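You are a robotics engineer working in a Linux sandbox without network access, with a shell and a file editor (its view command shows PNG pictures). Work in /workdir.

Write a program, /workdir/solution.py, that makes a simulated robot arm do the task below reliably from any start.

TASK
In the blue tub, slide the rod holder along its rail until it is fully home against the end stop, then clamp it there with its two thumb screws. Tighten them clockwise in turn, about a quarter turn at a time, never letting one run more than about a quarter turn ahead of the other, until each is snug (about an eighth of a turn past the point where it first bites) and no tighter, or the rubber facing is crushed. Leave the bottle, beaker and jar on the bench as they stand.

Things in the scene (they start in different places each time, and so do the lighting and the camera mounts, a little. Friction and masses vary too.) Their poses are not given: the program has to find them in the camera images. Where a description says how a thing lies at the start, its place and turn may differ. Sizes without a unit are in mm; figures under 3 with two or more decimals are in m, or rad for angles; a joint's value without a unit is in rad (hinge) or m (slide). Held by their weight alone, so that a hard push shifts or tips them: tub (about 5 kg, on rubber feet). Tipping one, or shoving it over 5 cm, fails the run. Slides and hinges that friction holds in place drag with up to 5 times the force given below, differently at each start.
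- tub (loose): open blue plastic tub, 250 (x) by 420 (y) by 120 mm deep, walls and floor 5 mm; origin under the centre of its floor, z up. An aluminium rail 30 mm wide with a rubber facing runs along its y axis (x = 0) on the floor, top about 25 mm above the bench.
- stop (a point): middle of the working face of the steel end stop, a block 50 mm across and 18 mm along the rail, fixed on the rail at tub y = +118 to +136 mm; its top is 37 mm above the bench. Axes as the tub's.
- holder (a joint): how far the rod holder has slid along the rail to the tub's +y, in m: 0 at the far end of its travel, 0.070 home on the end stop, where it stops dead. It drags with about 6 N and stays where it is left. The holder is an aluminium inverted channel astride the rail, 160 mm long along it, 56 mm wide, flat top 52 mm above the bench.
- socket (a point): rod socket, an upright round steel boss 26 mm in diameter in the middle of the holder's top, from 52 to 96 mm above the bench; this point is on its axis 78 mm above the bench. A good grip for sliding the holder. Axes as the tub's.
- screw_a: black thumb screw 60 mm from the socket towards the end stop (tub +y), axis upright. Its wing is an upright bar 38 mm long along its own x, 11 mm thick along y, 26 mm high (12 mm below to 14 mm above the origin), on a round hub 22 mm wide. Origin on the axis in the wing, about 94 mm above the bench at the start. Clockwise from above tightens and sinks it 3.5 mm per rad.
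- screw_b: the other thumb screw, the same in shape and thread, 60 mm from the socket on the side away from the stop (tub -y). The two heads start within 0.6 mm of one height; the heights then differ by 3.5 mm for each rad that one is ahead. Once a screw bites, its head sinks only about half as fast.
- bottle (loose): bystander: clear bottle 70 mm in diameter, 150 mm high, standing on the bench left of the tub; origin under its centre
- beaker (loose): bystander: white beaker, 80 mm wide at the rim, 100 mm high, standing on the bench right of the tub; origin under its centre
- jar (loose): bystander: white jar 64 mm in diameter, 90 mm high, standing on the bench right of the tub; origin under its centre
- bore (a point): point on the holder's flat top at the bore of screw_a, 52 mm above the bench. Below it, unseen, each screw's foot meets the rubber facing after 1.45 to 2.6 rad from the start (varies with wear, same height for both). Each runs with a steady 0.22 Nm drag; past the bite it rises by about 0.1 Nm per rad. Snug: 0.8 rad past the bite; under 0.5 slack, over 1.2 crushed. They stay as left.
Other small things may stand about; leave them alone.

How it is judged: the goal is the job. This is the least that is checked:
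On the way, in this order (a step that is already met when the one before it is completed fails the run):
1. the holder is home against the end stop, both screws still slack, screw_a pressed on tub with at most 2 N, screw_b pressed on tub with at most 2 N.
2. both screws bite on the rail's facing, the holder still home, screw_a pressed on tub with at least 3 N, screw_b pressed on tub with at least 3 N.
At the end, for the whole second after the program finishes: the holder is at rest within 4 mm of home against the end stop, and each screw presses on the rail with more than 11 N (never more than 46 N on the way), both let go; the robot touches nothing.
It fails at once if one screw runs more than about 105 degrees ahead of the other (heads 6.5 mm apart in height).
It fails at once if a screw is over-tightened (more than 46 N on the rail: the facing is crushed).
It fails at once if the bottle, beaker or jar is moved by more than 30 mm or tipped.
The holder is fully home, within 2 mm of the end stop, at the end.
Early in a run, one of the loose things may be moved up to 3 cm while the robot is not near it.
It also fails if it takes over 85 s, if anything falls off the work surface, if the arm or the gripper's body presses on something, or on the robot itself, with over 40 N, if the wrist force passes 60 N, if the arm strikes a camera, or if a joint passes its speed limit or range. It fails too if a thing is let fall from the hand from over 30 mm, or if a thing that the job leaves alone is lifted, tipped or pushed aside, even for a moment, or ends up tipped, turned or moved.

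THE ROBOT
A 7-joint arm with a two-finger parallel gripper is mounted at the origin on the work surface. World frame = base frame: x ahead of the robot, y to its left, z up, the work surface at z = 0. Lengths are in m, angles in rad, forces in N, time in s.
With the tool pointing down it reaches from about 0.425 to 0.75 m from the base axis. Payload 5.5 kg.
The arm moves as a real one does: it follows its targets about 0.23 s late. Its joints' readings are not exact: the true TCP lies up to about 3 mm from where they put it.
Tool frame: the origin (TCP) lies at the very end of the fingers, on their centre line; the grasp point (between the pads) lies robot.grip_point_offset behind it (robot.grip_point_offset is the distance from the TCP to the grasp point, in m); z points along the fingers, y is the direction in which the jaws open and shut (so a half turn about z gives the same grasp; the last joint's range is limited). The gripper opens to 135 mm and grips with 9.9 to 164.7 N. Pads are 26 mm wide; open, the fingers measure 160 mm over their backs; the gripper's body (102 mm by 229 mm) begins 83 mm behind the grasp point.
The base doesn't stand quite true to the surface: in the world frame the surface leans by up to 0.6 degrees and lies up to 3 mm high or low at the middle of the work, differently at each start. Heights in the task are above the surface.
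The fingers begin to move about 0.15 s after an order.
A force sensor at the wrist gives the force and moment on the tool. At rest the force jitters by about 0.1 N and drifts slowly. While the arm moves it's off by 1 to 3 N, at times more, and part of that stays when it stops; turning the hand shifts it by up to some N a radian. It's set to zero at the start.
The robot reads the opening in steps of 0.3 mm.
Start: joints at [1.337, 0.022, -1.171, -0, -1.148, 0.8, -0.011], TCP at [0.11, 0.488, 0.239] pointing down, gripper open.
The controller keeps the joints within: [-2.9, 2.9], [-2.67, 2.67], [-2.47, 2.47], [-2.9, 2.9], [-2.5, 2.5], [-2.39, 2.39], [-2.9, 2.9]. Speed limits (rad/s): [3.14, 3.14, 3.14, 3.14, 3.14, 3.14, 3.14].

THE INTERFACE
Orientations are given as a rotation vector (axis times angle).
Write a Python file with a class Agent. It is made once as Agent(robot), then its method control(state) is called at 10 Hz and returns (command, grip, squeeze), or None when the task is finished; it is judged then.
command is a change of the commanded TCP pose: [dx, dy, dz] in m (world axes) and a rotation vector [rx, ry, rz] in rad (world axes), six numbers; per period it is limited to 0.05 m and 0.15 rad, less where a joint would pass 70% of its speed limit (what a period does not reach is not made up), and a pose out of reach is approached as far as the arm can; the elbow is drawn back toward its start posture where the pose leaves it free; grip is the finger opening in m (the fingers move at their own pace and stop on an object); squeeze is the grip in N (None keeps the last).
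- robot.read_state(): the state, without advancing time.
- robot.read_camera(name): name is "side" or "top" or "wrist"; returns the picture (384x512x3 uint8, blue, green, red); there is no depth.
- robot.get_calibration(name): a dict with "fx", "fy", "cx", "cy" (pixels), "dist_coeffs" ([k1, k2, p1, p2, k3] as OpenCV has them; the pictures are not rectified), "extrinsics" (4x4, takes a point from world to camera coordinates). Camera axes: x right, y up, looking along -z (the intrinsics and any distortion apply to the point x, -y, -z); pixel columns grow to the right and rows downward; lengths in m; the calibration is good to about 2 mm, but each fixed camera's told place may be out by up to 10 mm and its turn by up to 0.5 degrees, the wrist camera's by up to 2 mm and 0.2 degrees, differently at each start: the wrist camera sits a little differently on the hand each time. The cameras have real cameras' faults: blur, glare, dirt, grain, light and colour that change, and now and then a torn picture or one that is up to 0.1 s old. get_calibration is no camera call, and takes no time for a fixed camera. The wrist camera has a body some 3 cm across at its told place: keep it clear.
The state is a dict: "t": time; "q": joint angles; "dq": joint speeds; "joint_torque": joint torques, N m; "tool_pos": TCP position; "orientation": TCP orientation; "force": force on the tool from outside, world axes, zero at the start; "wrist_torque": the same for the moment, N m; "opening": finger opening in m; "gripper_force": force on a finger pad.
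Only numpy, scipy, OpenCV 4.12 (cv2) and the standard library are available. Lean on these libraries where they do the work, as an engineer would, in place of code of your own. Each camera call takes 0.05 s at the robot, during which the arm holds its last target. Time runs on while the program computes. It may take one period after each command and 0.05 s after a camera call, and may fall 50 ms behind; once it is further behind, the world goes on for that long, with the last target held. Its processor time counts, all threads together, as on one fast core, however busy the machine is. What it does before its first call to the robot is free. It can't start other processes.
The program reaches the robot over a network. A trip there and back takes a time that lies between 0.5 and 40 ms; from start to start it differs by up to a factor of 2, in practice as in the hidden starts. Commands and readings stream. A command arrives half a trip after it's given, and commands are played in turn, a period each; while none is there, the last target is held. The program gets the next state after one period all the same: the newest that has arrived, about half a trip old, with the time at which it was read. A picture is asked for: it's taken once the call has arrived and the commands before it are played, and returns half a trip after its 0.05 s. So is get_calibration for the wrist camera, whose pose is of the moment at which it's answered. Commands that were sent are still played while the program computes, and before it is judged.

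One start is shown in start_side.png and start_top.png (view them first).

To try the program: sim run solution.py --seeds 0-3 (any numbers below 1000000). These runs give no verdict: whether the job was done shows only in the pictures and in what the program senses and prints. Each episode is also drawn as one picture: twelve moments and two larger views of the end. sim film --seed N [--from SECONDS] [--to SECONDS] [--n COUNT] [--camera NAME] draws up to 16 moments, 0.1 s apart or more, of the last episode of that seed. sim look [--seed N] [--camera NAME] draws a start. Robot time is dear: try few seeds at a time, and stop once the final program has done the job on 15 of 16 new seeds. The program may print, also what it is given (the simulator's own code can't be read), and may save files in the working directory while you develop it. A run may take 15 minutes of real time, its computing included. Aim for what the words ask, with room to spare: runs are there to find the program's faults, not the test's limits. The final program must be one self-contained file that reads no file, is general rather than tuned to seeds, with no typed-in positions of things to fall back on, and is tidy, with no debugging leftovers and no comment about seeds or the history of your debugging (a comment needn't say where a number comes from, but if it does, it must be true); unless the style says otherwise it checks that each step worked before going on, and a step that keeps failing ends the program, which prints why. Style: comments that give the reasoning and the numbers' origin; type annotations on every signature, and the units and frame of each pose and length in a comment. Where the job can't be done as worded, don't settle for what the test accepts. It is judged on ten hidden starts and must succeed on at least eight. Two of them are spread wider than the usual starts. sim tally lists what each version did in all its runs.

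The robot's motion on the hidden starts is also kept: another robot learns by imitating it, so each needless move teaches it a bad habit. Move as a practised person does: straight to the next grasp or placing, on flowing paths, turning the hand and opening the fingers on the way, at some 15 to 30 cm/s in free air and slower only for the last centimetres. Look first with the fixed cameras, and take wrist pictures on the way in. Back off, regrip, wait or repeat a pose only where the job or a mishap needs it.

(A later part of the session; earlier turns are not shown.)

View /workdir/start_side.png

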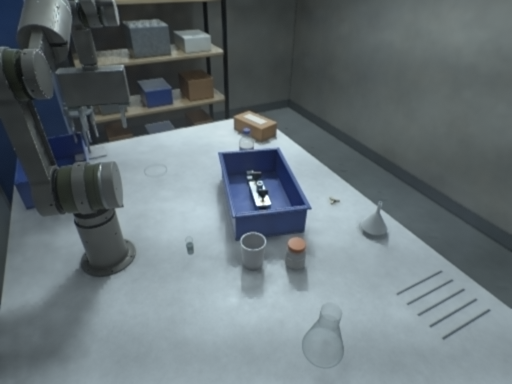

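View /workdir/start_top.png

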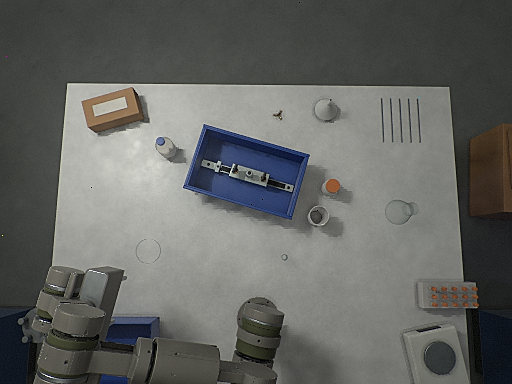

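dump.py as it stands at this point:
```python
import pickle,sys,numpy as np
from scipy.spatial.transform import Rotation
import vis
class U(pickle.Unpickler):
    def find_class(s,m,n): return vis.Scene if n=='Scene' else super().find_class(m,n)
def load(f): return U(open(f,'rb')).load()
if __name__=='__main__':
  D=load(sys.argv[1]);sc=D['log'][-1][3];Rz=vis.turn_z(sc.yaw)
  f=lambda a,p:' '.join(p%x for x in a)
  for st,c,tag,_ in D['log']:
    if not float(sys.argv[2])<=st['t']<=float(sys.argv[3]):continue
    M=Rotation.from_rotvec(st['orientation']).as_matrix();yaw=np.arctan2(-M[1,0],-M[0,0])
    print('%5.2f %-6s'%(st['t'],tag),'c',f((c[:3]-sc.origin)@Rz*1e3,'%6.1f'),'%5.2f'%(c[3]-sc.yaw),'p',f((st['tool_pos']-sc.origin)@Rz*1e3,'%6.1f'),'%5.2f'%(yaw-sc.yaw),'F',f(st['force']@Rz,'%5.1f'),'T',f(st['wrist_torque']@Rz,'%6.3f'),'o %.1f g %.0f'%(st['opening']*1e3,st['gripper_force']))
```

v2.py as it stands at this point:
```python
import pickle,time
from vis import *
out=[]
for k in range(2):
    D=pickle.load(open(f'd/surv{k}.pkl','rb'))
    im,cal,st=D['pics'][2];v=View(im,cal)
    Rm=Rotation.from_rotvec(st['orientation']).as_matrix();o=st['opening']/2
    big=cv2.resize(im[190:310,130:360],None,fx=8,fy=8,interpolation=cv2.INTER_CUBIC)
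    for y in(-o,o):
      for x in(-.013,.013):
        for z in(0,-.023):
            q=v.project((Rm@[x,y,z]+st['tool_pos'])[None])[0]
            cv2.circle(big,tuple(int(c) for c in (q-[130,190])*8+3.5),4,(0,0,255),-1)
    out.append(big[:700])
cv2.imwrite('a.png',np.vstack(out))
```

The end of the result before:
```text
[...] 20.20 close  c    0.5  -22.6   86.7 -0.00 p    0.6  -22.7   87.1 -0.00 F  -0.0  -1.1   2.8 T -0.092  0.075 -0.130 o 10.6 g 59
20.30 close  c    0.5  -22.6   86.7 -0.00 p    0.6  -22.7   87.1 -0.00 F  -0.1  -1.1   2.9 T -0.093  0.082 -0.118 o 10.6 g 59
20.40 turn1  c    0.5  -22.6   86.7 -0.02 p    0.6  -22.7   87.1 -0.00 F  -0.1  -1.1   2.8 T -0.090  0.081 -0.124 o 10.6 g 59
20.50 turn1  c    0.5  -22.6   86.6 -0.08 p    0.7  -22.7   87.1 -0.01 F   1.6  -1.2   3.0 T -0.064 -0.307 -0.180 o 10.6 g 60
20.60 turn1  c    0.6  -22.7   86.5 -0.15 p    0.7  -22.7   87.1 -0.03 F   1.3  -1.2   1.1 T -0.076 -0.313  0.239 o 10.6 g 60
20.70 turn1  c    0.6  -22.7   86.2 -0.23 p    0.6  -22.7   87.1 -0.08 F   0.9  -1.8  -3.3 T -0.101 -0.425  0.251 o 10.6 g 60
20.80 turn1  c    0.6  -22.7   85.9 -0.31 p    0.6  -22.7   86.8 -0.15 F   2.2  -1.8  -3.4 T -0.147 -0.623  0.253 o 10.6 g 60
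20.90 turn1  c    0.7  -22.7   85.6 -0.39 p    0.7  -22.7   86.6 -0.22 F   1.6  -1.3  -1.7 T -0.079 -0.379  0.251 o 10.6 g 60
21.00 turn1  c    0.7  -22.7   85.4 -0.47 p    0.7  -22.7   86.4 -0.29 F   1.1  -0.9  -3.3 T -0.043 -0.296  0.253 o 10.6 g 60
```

```bash
cd /workdir; python3 dump.py d/exp_152.pkl 21 50 | grep -v hop | cut -c1-140 | awk 'NR%1==0' | cut -c1-140
```

```bash
cd /workdir; cat > v2.py <<'E'
from dump import *
np.set_printoptions(precision=2,suppress=True,linewidth=200)
D=load('d/exp_152.pkl');q0=None
for st,c,tag,_ in D['log']:
    if 4.8<st['t']<13.2:
        if q0 is None:q0=st['q'];print(q0)
        print('%.2f'%st['t'],tag,' '.join('%7.1f'%x for x in (st['q']-q0)*1e3),'|',' '.join('%6.1f'%x for x in st['joint_torque']),st['force'])
E
python3 v2.py
```

```text
21.00 turn1  c    0.7  -22.7   85.4 -0.47 p    0.7  -22.7   86.4 -0.29 F   1.1  -0.9  -3.3 T -0.043 -0.296  0.253 o 10.6 g 60
21.10 turn1  c    0.7  -22.7   85.1 -0.55 p    0.6  -22.7   86.1 -0.37 F   1.6  -1.5  -4.7 T -0.104 -0.519  0.264 o 10.6 g 60
21.20 turn1  c    0.7  -22.8   84.7 -0.62 p    0.7  -22.7   85.8 -0.45 F   1.6  -1.2  -1.7 T -0.028 -0.201  0.252 o 10.6 g 60
21.30 turn1  c    0.8  -22.8   84.5 -0.70 p    0.7  -22.7   85.5 -0.53 F   1.0  -1.6  -2.3 T -0.045 -0.313  0.246 o 10.6 g 60
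21.40 turn1  c    0.8  -22.8   84.2 -0.78 p    0.7  -22.7   85.2 -0.60 F   0.6  -1.2  -1.1 T -0.054 -0.344  0.250 o 10.6 g 60
21.50 turn1  c    0.8  -22.8   83.9 -0.86 p    0.7  -22.7   84.9 -0.68 F   1.3  -1.2  -1.3 T -0.064 -0.372  0.255 o 10.6 g 60
21.60 turn1  c    0.8  -22.8   83.7 -0.94 p    0.7  -22.7   84.7 -0.76 F   0.6  -1.7  -1.2 T -0.060 -0.394  0.249 o 10.6 g 60
21.70 turn1  c    0.9  -22.8   83.4 -1.02 p    0.8  -22.7   84.4 -0.84 F   0.3  -1.4  -0.9 T  0.034 -0.106  0.241 o 10.6 g 60
21.80 turn1  c    0.9  -22.8   83.2 -1.09 p    0.7  -22.7   84.1 -0.92 F   0.6  -2.5  -2.2 T -0.022 -0.293  0.243 o 10.6 g 60
21.90 turn1  c    0.9  -22.9   82.9 -1.17 p    0.7  -22.7   83.9 -1.00 F   1.4  -1.6  -2.9 T -0.061 -0.462  0.257 o 10.6 g 60
22.00 turn1  c    0.9  -22.9   82.6 -1.25 p    0.8  -22.8   83.6 -1.07 F  -0.2  -1.3  -2.7 T  0.056 -0.048  0.250 o 10.6 g 60
22.10 turn1  c    0.9  -22.9   82.3 -1.33 p    0.8  -22.7   83.3 -1.15 F  -0.3  -1.8  -1.8 T  0.043 -0.129  0.252 o 10.6 g 60
22.20 turn1  c    0.9  -22.9   82.1 -1.38 p    0.8  -22.7   83.0 -1.23 F  -0.3  -1.6  -1.9 T  0.042 -0.161  0.247 o 10.6 g 60
22.30 turn1  c    0.9  -23.0   82.0 -1.40 p    0.8  -22.7   82.8 -1.30 F  -0.9  -1.8  -1.4 T  0.038 -0.204  0.237 o 10.6 g 60
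22.40 turn1  c    0.9  -23.0   82.0 -1.40 p    0.8  -22.7   82.6 -1.35 F  -0.8  -1.6  -1.7 T  0.038 -0.210  0.233 o 10.6 g 60
22.50 turn1  c    0.9  -23.0   82.0 -1.40 p    0.8  -22.7   82.5 -1.38 F  -0.4  -2.0  -1.1 T  0.029 -0.224  0.229 o 10.6 g 60
22.60 turn1  c    0.9  -23.0   81.9 -1.40 p    0.8  -22.7   82.4 -1.39 F  -0.3  -2.0  -0.4 T  0.036 -0.224  0.232 o 10.6 g 60
22.70 turn1  c    0.9  -23.1   81.9 -1.40 p    0.8  -22.7   82.4 -1.40 F  -0.4  -1.9   0.1 T  0.031 -0.210  0.227 o 10.6 g 60
22.80 turn1  c    0.9  -23.1   81.9 -1.40 p    0.9  -22.8   82.4 -1.40 F  -1.7  -1.6   0.5 T  0.152  0.199  0.217 o 10.6 g 60
22.90 open   c    0.9  -23.1   81.9 -1.40 p    0.9  -22.8   82.3 -1.40 F  -1.9  -1.4   1.3 T  0.156  0.216  0.222 o 10.6 g 60
23.00 open   c    0.9  -23.1   81.9 -1.40 p    0.8  -22.8   82.3 -1.40 F  -0.9  -0.5  -0.2 T  0.069  0.068 -0.002 o 15.1 g 0
23.10 open   c    0.9  -23.1   81.9 -1.40 p    0.8  -23.0   82.3 -1.40 F  -0.5  -0.5  -0.1 T  0.033  0.018  0.007 o 31.2 g 0
23.20 open   c    0.9  -23.1   81.9 -1.40 p    0.8  -23.1   82.3 -1.40 F  -0.2  -0.6  -0.3 T  0.041  0.009  0.004 o 35.4 g 0
27.56 close  c    0.8   97.4   81.5  1.74 p    0.9   97.5   82.7  1.74 F  -0.1   0.3  -0.5 T  0.006 -0.001  0.001 o 29.9 g 0
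27.66 close  c    0.8   97.4   81.5  1.74 p    0.9   97.5   82.4  1.74 F  -0.2  -0.1  -0.1 T  0.004 -0.010  0.005 o 25.8 g 0
27.76 close  c    0.8   97.4   81.5  1.74 p    1.3   97.5   82.3  1.74 F   3.4   0.8   0.1 T  0.294 -0.777  0.119 o 10.6 g 60
27.86 close  c    0.8   97.4   81.5  1.74 p    1.4   97.5   82.3  1.74 F  -0.7   1.1  -0.0 T  0.348  0.028  0.108 o 10.6 g 60
27.96 close  c    0.8   97.4   81.5  1.74 p    1.4   97.5   82.3  1.74 F  -0.6   1.1   0.0 T  0.342  0.019  0.106 o 10.6 g 60
28.06 close  c    0.8   97.5   81.5  1.74 p    1.4   97.5   82.3  1.74 F  -0.6   1.2  -0.1 T  0.352  0.015  0.110 o 10.6 g 60
28.16 close  c    0.8   97.5   81.6  1.74 p    1.4   97.5   82.3  1.74 F  -0.7   1.1  -0.0 T  0.349  0.015  0.107 o 10.6 g 60
28.26 close  c    0.7   97.5   81.6  1.74 p    1.4   97.5   82.3  1.74 F  -0.8   1.2  -0.1 T  0.340  0.016  0.107 o 10.6 g 60
28.36 close  c    0.7   97.5   81.6  1.74 p    1.4   97.5   82.3  1.74 F  -0.9   1.2   0.0 T  0.351  0.017  0.104 o 10.6 g 60
28.46 turn0  c    0.7   97.5   81.5  1.72 p    1.4   97.5   82.3  1.74 F  -0.6   1.2  -0.0 T  0.352  0.018  0.112 o 10.6 g 60
28.56 turn0  c    0.7   97.6   81.4  1.66 p    1.4   97.5   82.3  1.73 F  -0.6   1.3  -0.4 T  0.342  0.002  0.226 o 10.6 g 60
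28.66 turn0  c    0.7   97.6   81.1  1.59 p    1.3   97.5   82.1  1.71 F   1.2   1.0   1.7 T  0.341 -0.500  0.231 o 10.6 g 60
28.76 turn0  c    0.7   97.6   80.9  1.51 p    1.2   97.5   82.0  1.66 F   3.1   1.3   0.7 T  0.345 -0.885  0.225 o 10.6 g 60
28.86 turn0  c    0.8   97.6   80.7  1.43 p    1.3   97.5   81.8  1.59 F   1.9   1.0  -0.7 T  0.348 -0.646  0.233 o 10.6 g 60
28.96 turn0  c    0.8   97.6   80.5  1.35 p    1.3   97.7   81.6  1.52 F   2.5  -2.4  -2.1 T -0.531 -0.745  0.243 o 10.6 g 60
29.06 turn0  c    0.9   97.6   80.2  1.27 p    1.3   97.7   81.4  1.45 F   3.1  -2.1  -3.5 T -0.505 -0.857  0.247 o 10.6 g 60
29.16 turn0  c    0.9   97.5   79.9  1.20 p    1.3   97.7   81.0  1.37 F   3.1  -1.8  -1.0 T -0.459 -0.920  0.236 o 10.6 g 60
29.26 turn0  c    1.0   97.5   79.7  1.12 p    1.3   97.7   80.7  1.29 F   3.3  -1.7   0.4 T -0.423 -0.902  0.227 o 10.6 g 60
29.36 turn0  c    1.0   97.4   79.4  1.04 p    1.4   97.7   80.5  1.21 F   3.2  -2.2  -0.5 T -0.405 -0.897  0.236 o 10.6 g 60
29.46 turn0  c    1.1   97.4   79.2  0.96 p    1.4   97.7   80.2  1.14 F   2.9  -1.6  -1.7 T -0.394 -0.893  0.241 o 10.6 g 60
29.56 turn0  c    1.2   97.3   78.9  0.88 p    1.4   97.7   80.0  1.06 F   2.7  -1.6  -2.8 T -0.395 -0.866  0.259 o 10.6 g 60
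29.66 turn0  c    1.2   97.3   78.7  0.80 p    1.5   97.7   79.7  0.98 F   2.1  -2.0  -0.1 T -0.374 -0.665  0.243 o 10.6 g 60
29.76 turn0  c    1.3   97.3   78.4  0.73 p    1.5   97.7   79.5  0.90 F   3.0  -2.0   0.1 T -0.395 -0.776  0.253 o 10.6 g 60
29.86 turn0  c    1.3   97.2   78.2  0.65 p    1.5   97.7   79.3  0.82 F   3.3  -2.6   0.2 T -0.414 -0.851  0.269 o 10.6 g 60
29.96 turn0  c    1.4   97.2   78.0  0.57 p    1.5   97.7   79.1  0.74 F   2.7  -2.7   1.1 T -0.454 -0.915  0.280 o 10.6 g 60
30.06 turn0  c    1.4   97.1   77.8  0.49 p    1.7   97.7   78.8  0.67 F   1.7  -2.2   1.7 T -0.464 -0.352  0.286 o 10.6 g 60
30.16 turn0  c    1.5   97.0   77.6  0.41 p    1.7   97.7   78.6  0.59 F   1.4  -3.1   2.5 T -0.509 -0.468  0.294 o 10.6 g 60
30.26 turn0  c    1.5   97.0   77.5  0.36 p    1.7   97.7   78.4  0.51 F   1.0  -2.9   2.5 T -0.576 -0.505  0.308 o 10.6 g 60
30.36 turn0  c    1.5   96.9   77.5  0.34 p    1.7   97.7   78.3  0.44 F   1.4  -3.9   2.7 T -0.620 -0.526  0.301 o 10.6 g 60
30.46 turn0  c    1.5   96.8   77.5  0.34 p    1.8   97.7   78.2  0.39 F   1.8  -4.1   1.5 T -0.660 -0.545  0.304 o 10.6 g 60
30.56 turn0  c    1.6   96.7   77.6  0.34 p    1.8   97.7   78.1  0.36 F   2.0  -3.9   1.6 T -0.676 -0.611  0.302 o 10.6 g 60
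30.66 turn0  c    1.6   96.7   77.6  0.34 p    1.7   97.7   78.0  0.35 F   2.1  -3.9   2.2 T -0.687 -0.669  0.318 o 10.6 g 60
30.76 turn0  c    1.7   96.6   77.7  0.34 p    1.7   97.7   78.0  0.35 F   2.2  -3.7   2.6 T -0.689 -0.688  0.306 o 10.6 g 60
30.86 turn0  c    1.7   96.5   77.7  0.34 p    1.8   97.7   78.0  0.34 F   1.5  -3.5   3.5 T -0.685 -0.532  0.314 o 10.6 g 60
30.96 open   c    1.7   96.5   77.7  0.34 p    1.8   97.7   78.0  0.34 F   0.2  -3.4   4.9 T -0.657 -0.151  0.305 o 10.6 g 60
31.06 open   c    1.7   96.5   77.7  0.34 p    1.7   97.8   77.8  0.34 F   0.8   0.1   0.1 T  0.071 -0.028 -0.000 o 15.1 g 0
31.16 open   c    1.7   96.5   77.7  0.34 p    1.7   97.7   77.6  0.34 F   0.1  -0.3   0.1 T  0.017  0.017 -0.000 o 31.2 g 0
31.26 open   c    1.7   96.5   77.7  0.34 p    1.7   97.7   77.6  0.34 F   0.2  -0.2  -0.3 T  0.017  0.014  0.005 o 35.4 g 0
34.01 close  c    0.5  -22.6   81.5  1.74 p    0.6  -22.2   82.4  1.74 F  -0.1   0.0  -0.1 T  0.002 -0.004  0.005 o 29.9 g 0
34.11 close  c    0.5  -22.6   81.5  1.74 p    0.6  -22.2   82.3  1.74 F  -0.1   0.1   0.0 T -0.007 -0.005  0.002 o 25.8 g 0
34.21 close  c    0.5  -22.6   81.5  1.74 p    0.6  -22.2   82.2  1.74 F  -1.0   0.0   0.8 T -0.022  0.140 -0.031 o 10.6 g 60
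34.31 close  c    0.5  -22.6   81.5  1.74 p    0.6  -22.2   82.2  1.74 F  -1.1  -0.1   0.8 T -0.030  0.108 -0.032 o 10.6 g 60
34.41 close  c    0.5  -22.6   81.6  1.74 p    0.6  -22.2   82.2  1.74 F  -1.1  -0.1   0.9 T -0.042  0.103 -0.033 o 10.6 g 60
34.51 close  c    0.5  -22.6   81.6  1.74 p    0.6  -22.2   82.2  1.74 F  -1.1  -0.0   1.0 T -0.046  0.093 -0.040 o 10.6 g 60
34.61 close  c    0.4  -22.6   81.6  1.74 p    0.6  -22.2   82.2  1.74 F  -1.0  -0.3   1.2 T -0.045  0.093 -0.039 o 10.6 g 60
34.71 close  c    0.4  -22.6   81.6  1.74 p    0.6  -22.2   82.2  1.74 F  -0.9  -0.1   1.2 T -0.053  0.084 -0.032 o 10.6 g 60
34.81 close  c    0.4  -22.6   81.6  1.74 p    0.6  -22.2   82.2  1.74 F  -0.9  -0.1   1.2 T -0.054  0.073 -0.042 o 10.6 g 60
34.91 turn1  c    0.4  -22.6   81.6  1.72 p    0.6  -22.2   82.2  1.74 F  -1.0  -0.1   1.3 T -0.044  0.067 -0.031 o 10.6 g 60
35.01 turn1  c    0.4  -22.6   81.5  1.66 p    0.6  -22.2   82.2  1.74 F  -0.9   0.1   1.4 T -0.065  0.058  0.176 o 10.6 g 60
35.11 turn1  c    0.4  -22.6   81.3  1.59 p    0.7  -22.3   82.1  1.71 F  -2.1   0.2   1.9 T  0.080  0.465  0.222 o 10.6 g 60
35.21 turn1  c    0.3  -22.7   81.1  1.51 p    0.6  -22.2   81.9  1.66 F  -1.3  -0.5   0.6 T  0.033  0.103  0.231 o 10.6 g 60
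35.31 turn1  c    0.3  -22.7   80.9  1.43 p    0.7  -22.3   81.7  1.60 F  -1.9   0.6   1.1 T  0.152  0.321  0.231 o 10.6 g 60
35.41 turn1  c    0.3  -22.7   80.6  1.35 p    0.7  -22.3   81.5  1.52 F  -0.9   1.0   0.1 T  0.172  0.133  0.231 o 10.6 g 60
35.51 turn1  c    0.2  -22.7   80.4  1.27 p    0.7  -22.3   81.2  1.45 F  -1.2   0.7  -0.6 T  0.215  0.034  0.231 o 10.6 g 60
35.61 turn1  c    0.2  -22.6   80.2  1.20 p    0.8  -22.3   81.0  1.37 F  -1.0   0.5  -1.5 T  0.228 -0.067  0.238 o 10.6 g 60
35.71 turn1  c    0.2  -22.6   79.9  1.12 p    0.8  -22.3   80.7  1.29 F   0.7   0.3  -2.0 T  0.245 -0.170  0.248 o 10.6 g 60
35.81 turn1  c    0.2  -22.6   79.6  1.04 p    0.8  -22.3   80.5  1.22 F   0.9   0.4  -2.6 T  0.245 -0.269  0.249 o 10.6 g 60
35.91 turn1  c    0.2  -22.6   79.3  0.96 p    0.8  -22.3   80.2  1.14 F   1.0   1.2  -3.3 T  0.241 -0.358  0.251 o 10.6 g 60
36.01 turn1  c    0.2  -22.6   79.0  0.88 p    0.9  -22.3   80.0  1.06 F   1.8   0.9  -3.6 T  0.226 -0.434  0.260 o 10.6 g 60
36.11 turn1  c    0.3  -22.6   78.7  0.80 p    0.9  -22.3   79.8  0.98 F   1.7   0.7  -4.3 T  0.204 -0.489  0.264 o 10.6 g 60
36.21 turn1  c    0.3  -22.6   78.4  0.73 p    0.9  -22.3   79.6  0.90 F   1.9   0.2  -4.1 T  0.181 -0.530  0.277 o 10.6 g 60
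36.31 turn1  c    0.4  -22.6   78.1  0.65 p    0.9  -22.3   79.4  0.82 F   2.3   0.5  -4.7 T  0.139 -0.570  0.284 o 10.6 g 60
36.41 turn1  c    0.4  -22.6   77.8  0.57 p    1.0  -22.3   79.0  0.75 F   1.5  -0.6   0.8 T  0.110 -0.500  0.281 o 10.6 g 60
36.51 turn1  c    0.4  -22.6   77.6  0.49 p    1.1  -22.3   78.9  0.67 F   1.2  -0.8   0.8 T  0.076 -0.424  0.284 o 10.6 g 60
36.61 turn1  c    0.5  -22.7   77.3  0.41 p    1.1  -22.4   78.7  0.59 F   0.4  -0.4   1.1 T  0.023 -0.349  0.308 o 10.6 g 60
36.71 turn1  c    0.5  -22.7   77.2  0.36 p    1.2  -22.4   78.5  0.51 F   0.8  -0.7   0.1 T -0.024 -0.309  0.319 o 10.6 g 60
36.81 turn1  c    0.5  -22.7   77.1  0.34 p    1.2  -22.4   78.3  0.44 F  -0.6  -0.9   3.4 T -0.023  0.042  0.319 o 10.6 g 60
36.91 turn1  c    0.5  -22.7   77.2  0.34 p    1.2  -22.4   78.2  0.39 F  -0.0  -1.3   3.1 T -0.131 -0.117  0.328 o 10.6 g 60
37.01 turn1  c    0.5  -22.8   77.3  0.34 p    1.2  -22.4   78.1  0.36 F   0.2  -1.9   2.5 T -0.178 -0.174  0.329 o 10.6 g 60
37.11 turn1  c    0.5  -22.8   77.3  0.34 p    1.2  -22.4   78.1  0.35 F   0.8  -1.9   2.1 T -0.198 -0.171  0.348 o 10.6 g 60
37.21 turn1  c    0.5  -22.9   77.4  0.34 p    1.2  -22.4   78.1  0.34 F   0.6  -1.1   1.6 T -0.165 -0.195  0.345 o 10.6 g 60
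37.31 turn1  c    0.5  -22.9   77.4  0.34 p    1.2  -22.6   78.1  0.34 F   1.4   1.6   1.7 T  0.646 -0.416  0.345 o 10.6 g 60
37.41 open   c    0.5  -22.9   77.4  0.34 p    1.2  -22.6   78.1  0.34 F   1.4   1.8   1.5 T  0.702 -0.434  0.344 o 10.6 g 60
37.51 open   c    0.5  -22.9   77.4  0.34 p    1.1  -22.7   77.9  0.34 F   1.1  -0.5   0.5 T  0.003 -0.063  0.008 o 15.1 g 0
37.61 open   c    0.5  -22.9   77.4  0.34 p    0.8  -22.9   77.3  0.34 F   0.1  -0.4  -0.1 T  0.010  0.017 -0.001 o 31.2 g 0
37.71 open   c    0.5  -22.9   77.4  0.34 p    0.8  -22.9   77.3  0.34 F   0.1  -0.3  -0.1 T  0.016  0.023  0.009 o 35.4 g 0
39.96 close  c    0.8   97.4   76.6  0.34 p    1.0   97.7   77.7  0.34 F  -0.1  -0.5   0.1 T  0.009  0.017 -0.003 o 29.9 g 0
40.06 close  c    0.8   97.4   76.6  0.34 p    1.0   97.7   77.5  0.34 F   0.0  -0.3  -0.0 T  0.006  0.020  0.001 o 25.8 g 0
40.16 close  c    0.8   97.4   76.6  0.34 p    1.1   97.6   77.4  0.34 F   0.9  -5.9   0.9 T -1.212 -0.057  0.229 o 10.6 g 60
40.26 close  c    0.8   97.4   76.6  0.34 p    1.2   97.7   77.4  0.34 F   0.0  -3.1   0.6 T -0.576  0.078  0.214 o 10.6 g 60
40.36 close  c    0.8   97.4   76.6  0.34 p    1.2   97.6   77.4  0.34 F   0.3  -9.2   0.1 T -2.371 -0.083  0.202 o 10.6 g 60
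40.46 close  c    0.8   97.2   76.7  0.34 p    1.2   97.6   77.4  0.34 F   0.7 -10.4   0.1 T -2.731 -0.114  0.208 o 10.6 g 60
40.56 close  c    0.8   97.0   76.7  0.34 p    1.2   97.6   77.4  0.34 F   0.6 -10.7   0.0 T -2.803 -0.135  0.209 o 10.6 g 60
40.66 close  c    0.9   96.8   76.7  0.34 p    1.2   97.6   77.4  0.34 F   0.8 -10.7   0.1 T -2.814 -0.133  0.207 o 10.6 g 60
40.76 close  c    0.9   96.6   76.7  0.34 p    1.2   97.6   77.4  0.34 F   0.5 -10.8   0.1 T -2.815 -0.135  0.207 o 10.6 g 60
40.86 turn0  c    0.9   96.4   76.6  0.30 p    1.2   97.6   77.4  0.34 F   0.6 -10.7   0.1 T -2.820 -0.133  0.206 o 10.6 g 60
40.96 turn0  c    0.9   96.2   76.3  0.22 p    1.2   97.6   77.4  0.33 F   0.9 -10.5  -0.5 T -2.794 -0.165  0.311 o 10.6 g 60
41.06 turn0  c    0.9   96.0   76.1  0.14 p    1.2   97.6   77.3  0.29 F   0.5 -10.2  -3.5 T -2.738 -0.203  0.337 o 10.6 g 60
41.16 turn0  c    1.0   95.8   75.8  0.06 p    1.2   97.6   77.1  0.23 F  -0.3 -10.2   2.1 T -2.588  0.191  0.351 o 10.6 g 60
41.26 turn0  c    1.0   95.6   75.6 -0.02 p    1.2   97.6   76.9  0.15 F   0.1  -6.3   2.3 T -1.424  0.115  0.300 o 10.6 g 60
41.36 turn0  c    1.0   95.4   75.4 -0.10 p    1.2   97.7   76.8  0.08 F   1.3  -3.1   0.4 T -0.198 -0.309  0.344 o 10.6 g 60
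41.46 turn0  c    1.0   95.4   75.1 -0.18 p    1.3   97.7   76.5 -0.00 F   0.3  -1.4   2.7 T  0.268 -0.214  0.368 o 10.6 g 60
41.56 turn0  c    1.0   95.4   74.9 -0.26 p    1.4   97.7   76.4 -0.08 F  -0.4   0.6   3.3 T  0.524  0.142  0.406 o 10.6 g 60
41.66 turn0  c    1.0   95.4   74.8 -0.34 p    1.4   97.8   76.2 -0.16 F  -0.6   0.6   2.5 T  0.663  0.069  0.447 o 10.6 g 60
41.76 turn0  c    1.0   95.4   74.6 -0.42 p    1.4   97.7   76.0 -0.24 F  -0.7  -3.9   2.3 T -0.403  0.182  0.433 o 10.6 g 60
41.86 turn0  c    1.0   95.3   74.5 -0.46 p    1.2   97.7   75.8 -0.32 F   0.4  -4.8   0.9 T -0.674 -0.167  0.401 o 10.6 g 60
41.96 turn0  c    1.0   95.2   74.5 -0.46 p    1.3   97.7   75.7 -0.39 F  -0.5  -3.4   1.7 T -0.579  0.224  0.438 o 10.6 g 60
42.06 turn0  c    1.0   95.2   74.6 -0.46 p    1.3   97.7   75.6 -0.42 F  -0.6  -3.7   1.3 T -0.558  0.080  0.416 o 10.6 g 60
42.16 turn0  c    1.0   95.1   74.6 -0.46 p    1.3   97.7   75.6 -0.44 F  -0.4  -3.5   0.8 T -0.538  0.064  0.409 o 10.6 g 60
42.26 turn0  c    1.0   95.0   74.6 -0.46 p    1.3   97.7   75.4 -0.45 F  -0.6  -3.5   7.4 T -0.497  0.017  0.386 o 10.6 g 60
42.36 turn0  c    1.0   95.0   74.8 -0.46 p    1.3   97.7   75.3 -0.45 F  -0.3  -3.3   9.4 T -0.500  0.005  0.370 o 10.6 g 60
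42.46 open   c    1.0   95.0   74.8 -0.46 p    1.3   97.7   75.3 -0.46 F  -0.1  -3.4   9.1 T -0.492 -0.001  0.384 o 10.6 g 60
42.56 open   c    1.0   95.0   74.8 -0.46 p    1.2   97.6   75.1 -0.46 F   0.3  -0.5   0.3 T  0.046 -0.035 -0.001 o 15.1 g 0
42.66 open   c    1.0   95.0   74.8 -0.46 p    1.1   97.1   74.9 -0.46 F  -0.1  -0.4   0.2 T  0.030  0.024 -0.003 o 31.2 g 0
42.76 open   c    1.0   95.0   74.8 -0.46 p    1.0   96.5   74.8 -0.46 F   0.2  -0.6   0.1 T  0.029  0.015  0.007 o 35.4 g 0
45.02 close  c    0.5  -22.6   76.6  0.34 p    0.6  -22.2   77.6  0.34 F  -0.1  -0.3   0.1 T  0.013  0.021  0.004 o 29.9 g 0
45.12 close  c    0.5  -22.6   76.6  0.34 p    0.6  -22.2   77.4  0.34 F   0.0  -0.4   0.1 T  0.006  0.028  0.003 o 25.8 g 0
45.22 close  c    0.5  -22.6   76.6  0.34 p    0.8  -22.4   77.3  0.34 F   0.8  -4.3   0.4 T -0.923  0.069  0.212 o 10.6 g 60
45.32 close  c    0.5  -22.6   76.6  0.34 p    0.8  -22.4   77.3  0.34 F   0.1  -1.2   0.8 T -0.022  0.146  0.176 o 10.6 g 60
45.42 close  c    0.5  -22.6   76.7  0.34 p    0.9  -22.5   77.3  0.34 F   0.0  -5.6   0.2 T -1.399  0.066  0.173 o 10.6 g 60
45.52 close  c    0.5  -22.7   76.7  0.34 p    0.9  -22.5   77.3  0.34 F   0.0  -6.5   0.2 T -1.721  0.054  0.174 o 10.6 g 60
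45.62 close  c    0.5  -22.8   76.7  0.34 p    0.8  -22.7   77.3  0.34 F   0.8  -3.6   0.1 T -0.930 -0.182  0.191 o 10.6 g 60
45.72 close  c    0.5  -22.9   76.7  0.34 p    0.8  -22.7   77.3  0.34 F   1.0  -3.4   0.1 T -0.866 -0.204  0.200 o 10.6 g 60
45.82 close  c    0.5  -23.0   76.7  0.34 p    0.8  -22.7   77.3  0.34 F   0.9  -3.5   0.2 T -0.885 -0.198  0.192 o 10.6 g 60
45.92 turn1  c    0.5  -23.0   76.6  0.30 p    0.8  -22.7   77.3  0.34 F   0.9  -3.4  -0.0 T -0.865 -0.213  0.197 o 10.6 g 60
46.02 turn1  c    0.5  -23.1   76.3  0.22 p    0.8  -22.7   77.3  0.33 F   1.2  -3.3  -0.3 T -0.858 -0.228  0.310 o 10.6 g 60
46.12 turn1  c    0.6  -23.1   76.1  0.14 p    0.8  -22.7   77.1  0.29 F   1.0  -3.1   4.3 T -0.894 -0.321  0.325 o 10.6 g 60
46.22 turn1  c    0.6  -23.2   75.9  0.06 p    0.8  -22.7   77.0  0.23 F   1.9  -3.6   4.9 T -0.956 -0.455  0.355 o 10.6 g 60
46.32 turn1  c    0.6  -23.3   75.8 -0.02 p    0.7  -22.7   76.9  0.15 F   1.9  -3.7   4.1 T -1.003 -0.533  0.387 o 10.6 g 60
46.42 turn1  c    0.6  -23.3   75.6 -0.10 p    0.8  -22.7   76.7  0.08 F   0.5  -1.3   4.4 T -0.189 -0.069  0.397 o 10.6 g 60
46.52 turn1  c    0.6  -23.4   75.5 -0.18 p    0.8  -22.7   76.5 -0.00 F   0.7  -1.2   3.1 T -0.020 -0.307  0.394 o 10.6 g 60
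46.62 turn1  c    0.7  -23.4   75.3 -0.26 p    0.8  -22.7   76.4 -0.08 F   1.5  -1.2   2.5 T -0.055 -0.480  0.368 o 10.6 g 60
46.72 turn1  c    0.7  -23.4   75.1 -0.34 p    0.8  -22.7   76.2 -0.16 F   0.5  -0.9   1.6 T  0.007 -0.245  0.394 o 10.6 g 60
46.82 turn1  c    0.7  -23.4   74.9 -0.42 p    0.9  -22.7   76.1 -0.24 F   0.6  -0.7   1.1 T  0.022 -0.177  0.460 o 10.6 g 60
46.92 turn1  c    0.7  -23.4   74.8 -0.46 p    0.8  -22.7   75.9 -0.32 F   1.4  -1.1  -0.6 T -0.022 -0.356  0.463 o 10.6 g 60
47.02 turn1  c    0.7  -23.4   74.8 -0.46 p    0.9  -22.7   75.7 -0.39 F  -0.1  -1.2   3.9 T  0.058 -0.035  0.405 o 10.6 g 60
47.12 turn1  c    0.7  -23.4   74.9 -0.46 p    0.9  -22.7   75.6 -0.42 F   0.2  -1.6   3.4 T  0.032 -0.111  0.475 o 10.6 g 60
47.22 turn1  c    0.7  -23.5   75.0 -0.46 p    0.9  -22.7   75.6 -0.44 F   0.4  -1.2   4.4 T  0.020 -0.131  0.452 o 10.6 g 60
47.32 turn1  c    0.7  -23.5   75.1 -0.46 p    0.9  -22.7   75.5 -0.45 F  -1.5  -0.8   5.4 T  0.150  0.342  0.423 o 10.6 g 60
47.42 turn1  c    0.7  -23.5   75.2 -0.46 p    1.0  -22.7   75.5 -0.46 F  -1.1  -1.0   5.5 T  0.129  0.255  0.387 o 10.6 g 60
47.52 turn1  c    0.7  -23.5   75.2 -0.46 p    0.9  -22.8   75.5 -0.46 F  -0.4   1.3   5.1 T  0.744  0.086  0.420 o 10.6 g 60
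47.62 turn1  c    0.7  -23.5   75.2 -0.46 p    0.8  -23.0   75.5 -0.46 F  -0.4  -0.6  -0.5 T  0.041  0.047 -0.006 o 15.1 g 0
47.72 turn1  c    0.7  -23.5   75.2 -0.46 p    0.8  -23.2   75.5 -0.46 F  -0.1  -0.4  -0.1 T  0.031  0.047  0.005 o 31.2 g 0
47.82 turn1  c    0.7  -23.5   75.2 -0.46 p    0.8  -23.3   75.5 -0.46 F  -0.0  -0.6   0.2 T  0.029  0.017  0.001 o 35.4 g 0
47.92 turn1  c    0.7  -23.5   80.4 -0.46 p    0.8  -23.3   75.5 -0.46 F   0.0  -0.6   0.1 T  0.024  0.012  0.010 o 36.1 g 0
48.02 turn1  c    0.7  -23.5   94.5 -0.46 p    0.8  -23.3   75.5 -0.46 F  -0.0  -0.7  -0.0 T  0.022  0.022 -0.001 o 36.1 g 0
48.12 turn1  c    0.7  -23.5  113.9 -0.46 p    1.9  -23.6   78.7 -0.46 F  -0.7  -0.3  -1.6 T  0.026  0.023  0.002 o 36.1 g 0
48.22 turn1  c    0.7  -23.5  133.2 -0.46 p    1.5  -23.5   90.1 -0.46 F   0.5  -0.5  -1.3 T  0.010 -0.060  0.002 o 36.1 g 0
48.32 turn1  c    0.7  -23.5  147.4 -0.46 p    0.9  -23.3  107.5 -0.46 F  -0.5   0.0  -0.4 T  0.022  0.028  0.006 o 36.1 g 0
48.42 turn1  c    0.7  -23.5  152.6 -0.46 p    1.6  -23.5  126.2 -0.46 F   0.5   0.0   0.7 T  0.017 -0.004  0.005 o 36.1 g 0
48.52 turn1  c    0.7  -23.5  152.6 -0.46 p    1.7  -23.5  140.1 -0.46 F  -0.3  -0.1   0.8 T  0.025  0.012  0.006 o 36.1 g 0
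48.62 turn1  c    0.7  -23.5  152.6 -0.46 p    1.4  -23.5  147.5 -0.46 F  -0.3  -0.6   0.7 T  0.026  0.022 -0.000 o 36.1 g 0
```

```text
[-0.18  0.39 -1.1   0.   -0.93  0.73 -0.24]
4.84 down     0.0     0.0     0.0     0.0     0.0     0.0     0.0 |    1.6  -28.4   26.3   -3.9    9.3   -4.8    0.6 [-0.15  0.02 -1.56]
4.94 down     0.0     3.4   -16.9     0.0     3.8   -16.3     0.0 |    3.9  -29.5   27.3   -4.0    9.2   -4.7    0.9 [-0.56 -0.34 -1.05]
5.04 down    -0.0     6.0   -28.2    -0.0     6.5   -27.6     0.1 |    6.1  -29.9   27.6   -4.0    9.1   -4.6    1.1 [ 0.22 -0.43 -0.96]
5.14 down    -0.0     7.4   -34.2    -0.0     7.9   -33.7     1.1 |    8.4  -29.3   27.1   -4.1    9.0   -4.6    0.9 [ 0.06 -0.5  -0.39]
5.24 down     0.0     7.9   -36.6    -0.0     8.4   -36.5     1.1 |   10.7  -28.7   26.6   -4.1    9.0   -4.6    1.0 [ 0.15 -0.65 -0.11]
5.34 down    -0.0     8.2   -37.6    -0.0     8.5   -37.8     1.1 |   13.0  -28.4   26.4   -4.2    9.0   -4.6    1.1 [-0.09 -0.42 -0.22]
5.44 down     0.3     8.3   -38.0    -0.0     8.5   -38.4     1.9 |   11.1  -28.4   26.3   -4.2    8.8   -4.7    0.8 [ 0.06 -0.44  0.03]
5.54 close     1.1     8.5   -38.1    -0.0     8.5   -38.8     1.9 |   11.0  -28.3   26.3   -4.3    8.4   -4.7    0.8 [ 0.24 -0.54 -0.37]
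5.64 close     1.5     8.5   -38.1    -0.0     8.5   -39.0     1.9 |   11.0  -28.3   26.3   -4.3    7.9   -4.7    0.8 [ 0.17 -0.6  -0.17]
5.74 close     1.5     8.6   -38.1    -0.2     8.6   -39.3     1.9 |   11.5  -28.8   26.5   -3.9    7.3   -4.3    0.7 [-0.46 -6.33  0.46]
5.84 close     1.6     8.6   -38.1    -0.3     8.5   -39.4     1.9 |   11.4  -27.7   26.8   -4.3    7.0   -4.6    0.8 [ -2.13 -10.1    0.68]
5.94 close     1.6     8.6   -38.1    -0.3     8.5   -39.4     1.9 |   11.5  -27.4   27.1   -4.3    6.7   -4.7    0.8 [-2.05 -9.76  0.65]
6.04 close     1.6     8.6   -38.1    -0.3     8.5   -39.4     1.9 |   11.5  -27.1   27.3   -4.2    6.4   -4.8    0.7 [-2.16 -9.88  0.82]
6.14 close     1.6     8.6   -38.1    -0.3     8.5   -39.3     1.9 |   11.5  -26.8   27.6   -4.3    6.2   -4.9    0.7 [-2.03 -9.87  0.65]
6.24 close     1.6     8.6   -38.1    -0.3     8.5   -39.4     1.9 |   11.5  -26.6   27.8   -4.3    6.0   -5.0    0.7 [-2.15 -9.91  0.87]
6.34 slide     1.6     8.6   -38.1    -0.3     8.5   -39.4     1.9 |   12.3  -26.9   27.8   -4.3    5.7   -5.1    0.7 [-2.09 -9.89  0.79]
6.44 slide     1.6     8.6   -38.1    -0.3     8.5   -39.4     1.9 |   17.3  -30.2   26.1   -4.3    5.1   -5.4    1.0 [-2.05 -9.76  0.73]
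6.54 slide     2.2     8.6   -38.3    -0.4     8.5   -39.3     4.0 |   21.7  -39.0   23.1   -4.3    4.1   -6.0    1.0 [ -3.4  -13.4    8.04]
6.64 slide     5.5     8.5   -38.7    -0.6     8.4   -39.1     8.0 |   22.4  -53.6   16.9   -3.0    2.4   -7.1    1.0 [-11.2  -13.34  28.29]
6.74 slide    11.2     8.3   -39.5    -2.4     8.3   -38.9    14.5 |   24.5  -66.7   10.1   -0.3    0.1   -8.5    0.9 [-17.98 -14.94  49.29]
6.84 slide    19.1     5.9   -42.2    -2.7     7.6   -39.1    22.7 |   23.5  -66.6    9.7   -0.5   -0.9  -10.1    0.9 [-12.64 -14.65  43.54]
6.94 slide    28.7     2.5   -46.1    -2.7     5.8   -41.2    32.3 |   23.3  -65.5    9.7   -0.5   -0.1   -9.7    0.9 [-14.12 -14.75  45.64]
7.04 slide    39.2    -1.2   -50.3    -2.7     4.0   -43.5    42.8 |   22.9  -65.2    9.7   -0.5   -0.1   -9.7    0.9 [-13.88 -15.49  45.82]
7.14 slide    50.0    -4.8   -54.4    -2.7     2.3   -45.7    53.5 |   22.4  -64.8    9.7   -0.5   -0.0   -9.9    0.8 [-13.42 -14.62  45.36]
7.24 slide    60.2    -8.0   -58.1    -2.7     0.7   -47.6    63.5 |   21.9  -64.5    9.7   -0.5    0.0   -9.8    0.8 [-13.39 -14.46  45.94]
7.34 slide    69.1   -10.7   -61.1    -2.7    -0.6   -49.2    72.3 |   21.2  -64.2    9.7   -0.5    0.1   -9.8    0.8 [-13.78 -14.53  46.62]
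7.44 slide    76.2   -12.7   -63.4    -2.7    -1.6   -50.5    79.3 |   20.7  -63.9    9.8   -0.5    0.1   -9.8    0.8 [-13.68 -13.87  46.36]
7.54 creep    80.9   -14.0   -64.9    -2.7    -2.2   -51.3    83.9 |   20.6  -63.8    9.8   -0.5    0.1   -9.9    0.8 [-13.22 -13.74  46.52]
7.64 creep    83.8   -14.8   -65.8    -2.7    -2.6   -51.8    86.8 |   20.8  -63.8    9.7   -0.5    0.1   -9.8    0.8 [-13.59 -13.7   46.53]
7.74 creep    85.7   -15.3   -66.3    -2.7    -2.9   -52.2    88.6 |   21.0  -63.9    9.7   -0.5    0.1   -9.9    0.8 [-13.41 -13.75  46.59]
7.84 creep    87.1   -15.7   -66.7    -2.7    -3.1   -52.4    90.1 |   21.0  -63.8    9.7   -0.5    0.0   -9.9    0.8 [-13.52 -13.79  46.67]
7.94 creep    88.3   -16.0   -67.1    -2.7    -3.3   -52.7    91.4 |   21.1  -63.8    9.7   -0.5    0.1   -9.8    0.8 [-13.55 -13.62  46.77]
8.04 creep    89.5   -16.3   -67.4    -2.7    -3.5   -52.9    92.5 |   21.1  -63.8    9.7   -0.5    0.0   -9.8    0.8 [-13.4  -13.55  46.77]
8.14 creep    90.6   -16.6   -67.7    -2.7    -3.7   -53.1    93.7 |   21.1  -63.8    9.7   -0.4    0.0   -9.9    0.8 [-13.45 -13.65  46.8 ]
8.24 creep    91.7   -16.8   -68.0    -2.7    -3.9   -53.3    94.8 |   21.1  -63.7    9.7   -0.5    0.0   -9.9    0.8 [-13.43 -13.64  46.48]
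8.34 creep    92.8   -17.1   -68.3    -2.8    -4.0   -53.5    95.9 |   21.5  -63.8    9.7   -0.5   -0.0   -9.8    0.8 [-13.39 -17.18  46.39]
8.44 creep    93.1   -17.4   -68.6    -2.9    -4.1   -53.8    97.0 |   26.3  -63.9    9.7    0.3   -0.2   -9.7    0.9 [-13.44 -20.14  46.35]
8.54 creep    93.8   -17.6   -68.9    -3.8    -4.2   -54.2    98.0 |   26.3  -64.1    9.7    1.6   -0.2   -9.6    0.8 [-13.36 -21.48  45.98]
8.64 creep    94.5   -17.8   -69.2    -4.6    -4.3   -54.6    99.2 |   27.9  -64.6    9.9    2.7   -0.4   -9.3    0.8 [-13.42 -23.58  45.66]
8.74 creep    95.1   -18.0   -69.5    -5.3    -4.3   -55.0   100.3 |   29.5  -64.5    9.8    3.8   -0.5   -9.3    0.8 [-12.99 -25.82  45.02]
8.84 creep    95.8   -18.3   -69.8    -6.0    -4.4   -55.3   101.5 |   31.0  -64.7    9.9    4.9   -0.6   -9.1    0.8 [-13.03 -28.11  44.45]
8.94 relax    96.4   -18.5   -70.1    -6.6    -4.5   -55.7   102.5 |   32.1  -65.5   10.3    5.9   -0.8   -8.9    0.8 [-12.25 -29.98  42.86]
9.04 relax    96.6   -18.8   -70.4    -6.9    -4.7   -56.1   102.9 |   31.8  -68.0   11.5    5.9   -1.1   -8.4    0.8 [-11.28 -30.05  39.3 ]
9.14 relax    96.6   -19.0   -70.5    -6.9    -5.0   -56.4   102.9 |   29.2  -71.5   13.5    5.9   -1.4   -7.6    0.7 [ -9.47 -30.56  33.27]
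9.24 relax    96.6   -19.2   -70.6    -6.7    -5.2   -56.9   102.9 |   26.2  -75.3   15.5    5.9   -2.0   -6.7    0.4 [ -6.77 -22.55  27.09]
9.34 relax    96.6   -19.4   -70.7    -6.7    -5.5   -57.2   102.9 |   23.1  -78.8   17.4    5.9   -2.4   -5.9    0.1 [ -4.99 -22.66  21.3 ]
9.44 relax    96.6   -19.5   -70.7    -6.7    -5.7   -57.4   102.9 |   20.5  -81.8   19.1    5.9   -2.8   -5.1   -0.3 [ -3.26 -22.9   16.5 ]
9.54 relax    96.6   -19.6   -70.7    -6.7    -5.9   -57.5   102.9 |   18.0  -84.0   20.7    5.9   -3.1   -4.6   -0.6 [ -1.99 -23.1   12.76]
9.64 relax    96.6   -19.7   -70.7    -6.7    -6.0   -57.6   102.9 |   15.5  -85.5   22.2    5.9   -3.4   -4.2   -0.9 [ -0.89 -23.15  10.21]
9.74 relax    96.7   -19.7   -70.7    -6.5    -6.1   -57.6   102.9 |   13.0  -86.4   23.5    5.9   -3.7   -3.8   -1.2 [  0.4  -18.16   8.59]
9.84 relax    96.7   -19.8   -70.8    -6.5    -6.1   -57.7   101.9 |   10.6  -86.9   24.8    5.9   -3.9   -3.5   -1.0 [  0.94 -18.21   7.82]
9.94 relax    96.7   -19.8   -70.8    -6.6    -6.1   -57.7   101.4 |    8.6  -87.0   26.1    5.9   -4.0   -3.3   -1.1 [  1.27 -18.25   7.75]
10.04 relax    96.7   -19.8   -70.8    -6.5    -6.1   -57.7   100.8 |    6.7  -86.7   27.4    5.9   -4.0   -3.0   -1.1 [  1.36 -18.17   7.55]
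10.14 relax    96.7   -19.8   -70.7    -6.6    -6.2   -57.7   100.3 |    4.7  -86.3   28.8    5.9   -4.1   -2.7   -1.1 [  1.33 -18.22   7.62]
10.24 relax    96.7   -19.8   -70.7    -6.5    -6.2   -57.7    99.8 |    2.8  -85.7   30.1    5.9   -4.1   -2.5   -1.1 [  1.71 -18.37   7.61]
10.34 relax    96.7   -19.8   -70.7    -6.6    -6.2   -57.7    99.2 |    1.0  -85.1   31.6    5.9   -4.2   -2.2   -1.2 [  1.46 -18.32   7.48]
10.50 open    96.7   -19.8   -70.7    -6.6    -6.2   -57.7    98.5 |   -1.0  -84.4   33.2    5.9   -4.2   -1.9   -1.2 [  1.53 -18.26   7.84]
10.60 open    96.8   -19.7   -70.9    -6.1    -6.8   -57.6    97.3 |   -1.3  -84.2   33.6    5.9   -2.2   -1.8   -0.8 [-0.77  0.82 -1.47]
10.70 open    96.8   -20.0   -70.9    -5.4    -9.0   -57.6    96.1 |   -6.0  -96.2   36.3    6.6   -1.9   -0.7   -0.9 [-0.67 -0.65 -0.98]
10.80 open    96.8   -22.5   -70.8    -3.1   -10.8   -57.6    95.0 |  -11.1  -93.0   39.4    5.9   -2.0    0.5   -0.9 [-0.2  -0.41 -0.16]
10.90 hop    96.5   -25.1   -70.8    -1.8   -11.9   -57.6    94.3 |  -12.0  -92.8   45.4    5.9   -2.1    2.1   -0.9 [-0.08 -0.6  -0.34]
11.00 hop    95.3   -27.3   -70.5    -1.2   -13.4   -57.2    93.8 |  -11.5  -96.6   62.2    6.1   -2.1    5.9   -0.9 [ 1.05 -0.67 -1.58]
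11.10 hop    94.2   -30.0   -61.4    -0.7   -16.5   -46.4    93.5 |  -11.4  -96.1   61.9    6.0   -1.9    5.2   -0.9 [-0.08 -0.38 -1.27]
11.20 hop    93.5   -33.9   -43.2    -0.5   -20.7   -29.4    93.3 |  -11.4  -93.5   59.9    6.1   -2.0    5.1   -0.9 [ 0.25  0.34 -0.33]
11.30 hop    93.2   -37.8   -22.1    -0.4   -25.3   -10.3    93.2 |   -9.3  -90.7   57.3    6.3   -1.9    4.8   -0.8 [-0.14 -0.62 -0.47]
11.40 hop    93.2   -40.9    -5.4    -0.3   -28.9     5.1    93.2 |   10.2  -89.5   55.8    6.3   -1.9    4.6    0.4 [ 0.17 -0.2  -0.09]
11.50 hop    97.0   -43.2     3.0    -0.3   -31.4    13.4    99.0 |   14.6  -90.3   56.4    6.4   -1.8    4.6    0.9 [-0.11 -1.19  0.19]
11.60 hop   108.0   -45.0     5.4    -0.3   -33.1    16.7   109.9 |   12.9  -91.2   57.3    6.6   -1.7    4.6    1.0 [ 0.1  -0.98 -0.13]
11.70 hop   122.0   -46.7     5.6    -0.3   -34.2    17.7   122.5 |   12.0  -91.8   55.5    6.7   -1.6    4.7    1.0 [-0.12 -0.53  0.01]
11.80 hop   136.8   -48.3     5.6    -0.3   -35.0    17.7   135.7 |   11.7  -91.5   51.1    6.8   -1.7    4.5    1.0 [-0.54 -0.28 -0.67]
11.90 hop   151.5   -49.6     5.6    -0.3   -35.6    17.7   149.2 |   11.6  -91.3   45.8    7.0   -1.7    4.2    1.0 [ 0.54 -0.47  0.25]
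12.00 hop   165.6   -50.5     5.6    -0.3   -36.0    17.7   162.5 |   10.6  -91.2   40.1    7.1   -1.6    3.7    0.9 [ 0.32  0.24 -0.51]
12.10 hop   176.9   -51.1     5.6    -0.3   -36.2    17.7   173.1 |    9.7  -91.0   32.1    7.2   -1.6    2.9    0.9 [-0.19 -0.22  0.2 ]
12.20 hop   183.5   -51.4     4.4    -0.3   -36.2    17.7   179.3 |   10.0  -87.8   23.0    7.3   -0.5   -0.5    0.9 [ 0.31 -0.37  0.9 ]
12.30 hop   186.3   -51.4    -4.4    -0.3   -36.2    16.1   182.2 |   10.7  -78.5   24.3    7.5    3.1   -6.1    0.9 [-1.04 -0.23  0.84]
12.40 hop   187.4   -51.4   -18.6    -0.3   -36.2     1.2   183.5 |   11.0  -60.5   25.0    7.6    9.9   -4.8    0.9 [ 0.35 -0.28  0.44]
12.50 hop   187.8   -51.4   -34.2    -0.3   -32.8   -14.2   184.1 |   11.2  -37.0   26.6    7.7    9.4   -4.8    0.9 [ 0.42 -0.64 -0.32]
12.60 hop   188.0   -51.0   -46.1    -0.3   -28.4   -26.3   184.3 |   11.2  -24.1   25.6    7.8    8.8   -4.6    0.9 [ 0.41 -0.51  0.12]
12.70 hop   188.1   -48.4   -53.0    -0.3   -26.0   -33.2   184.4 |   11.2  -26.7   27.1    8.0    9.1   -4.6    0.9 [ 0.02 -0.08 -0.59]
12.80 hop   188.1   -46.1   -56.2    -0.3   -24.8   -36.4   184.4 |   11.2  -26.6   26.7    8.1    9.0   -4.7    0.9 [ 0.01 -0.57 -0.27]
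12.90 hop   188.2   -44.6   -57.5    -0.3   -24.1   -38.0   184.4 |   11.2  -26.4   26.4    8.2    9.0   -4.6    0.9 [ 0.25 -0.27 -0.4 ]
13.05 close   188.2   -43.4   -58.1     0.9   -23.7   -38.9   184.4 |   11.4  -26.3   26.3    5.5    9.0   -4.6    0.9 [ 0.12 -0.3  -0.26]
13.15 close   188.2   -43.1   -58.2     1.0   -23.6   -39.1   184.4 |   11.5  -26.2   26.2    5.1    9.0   -4.6    0.9 [ 0.1  -0.54 -0.27]
```

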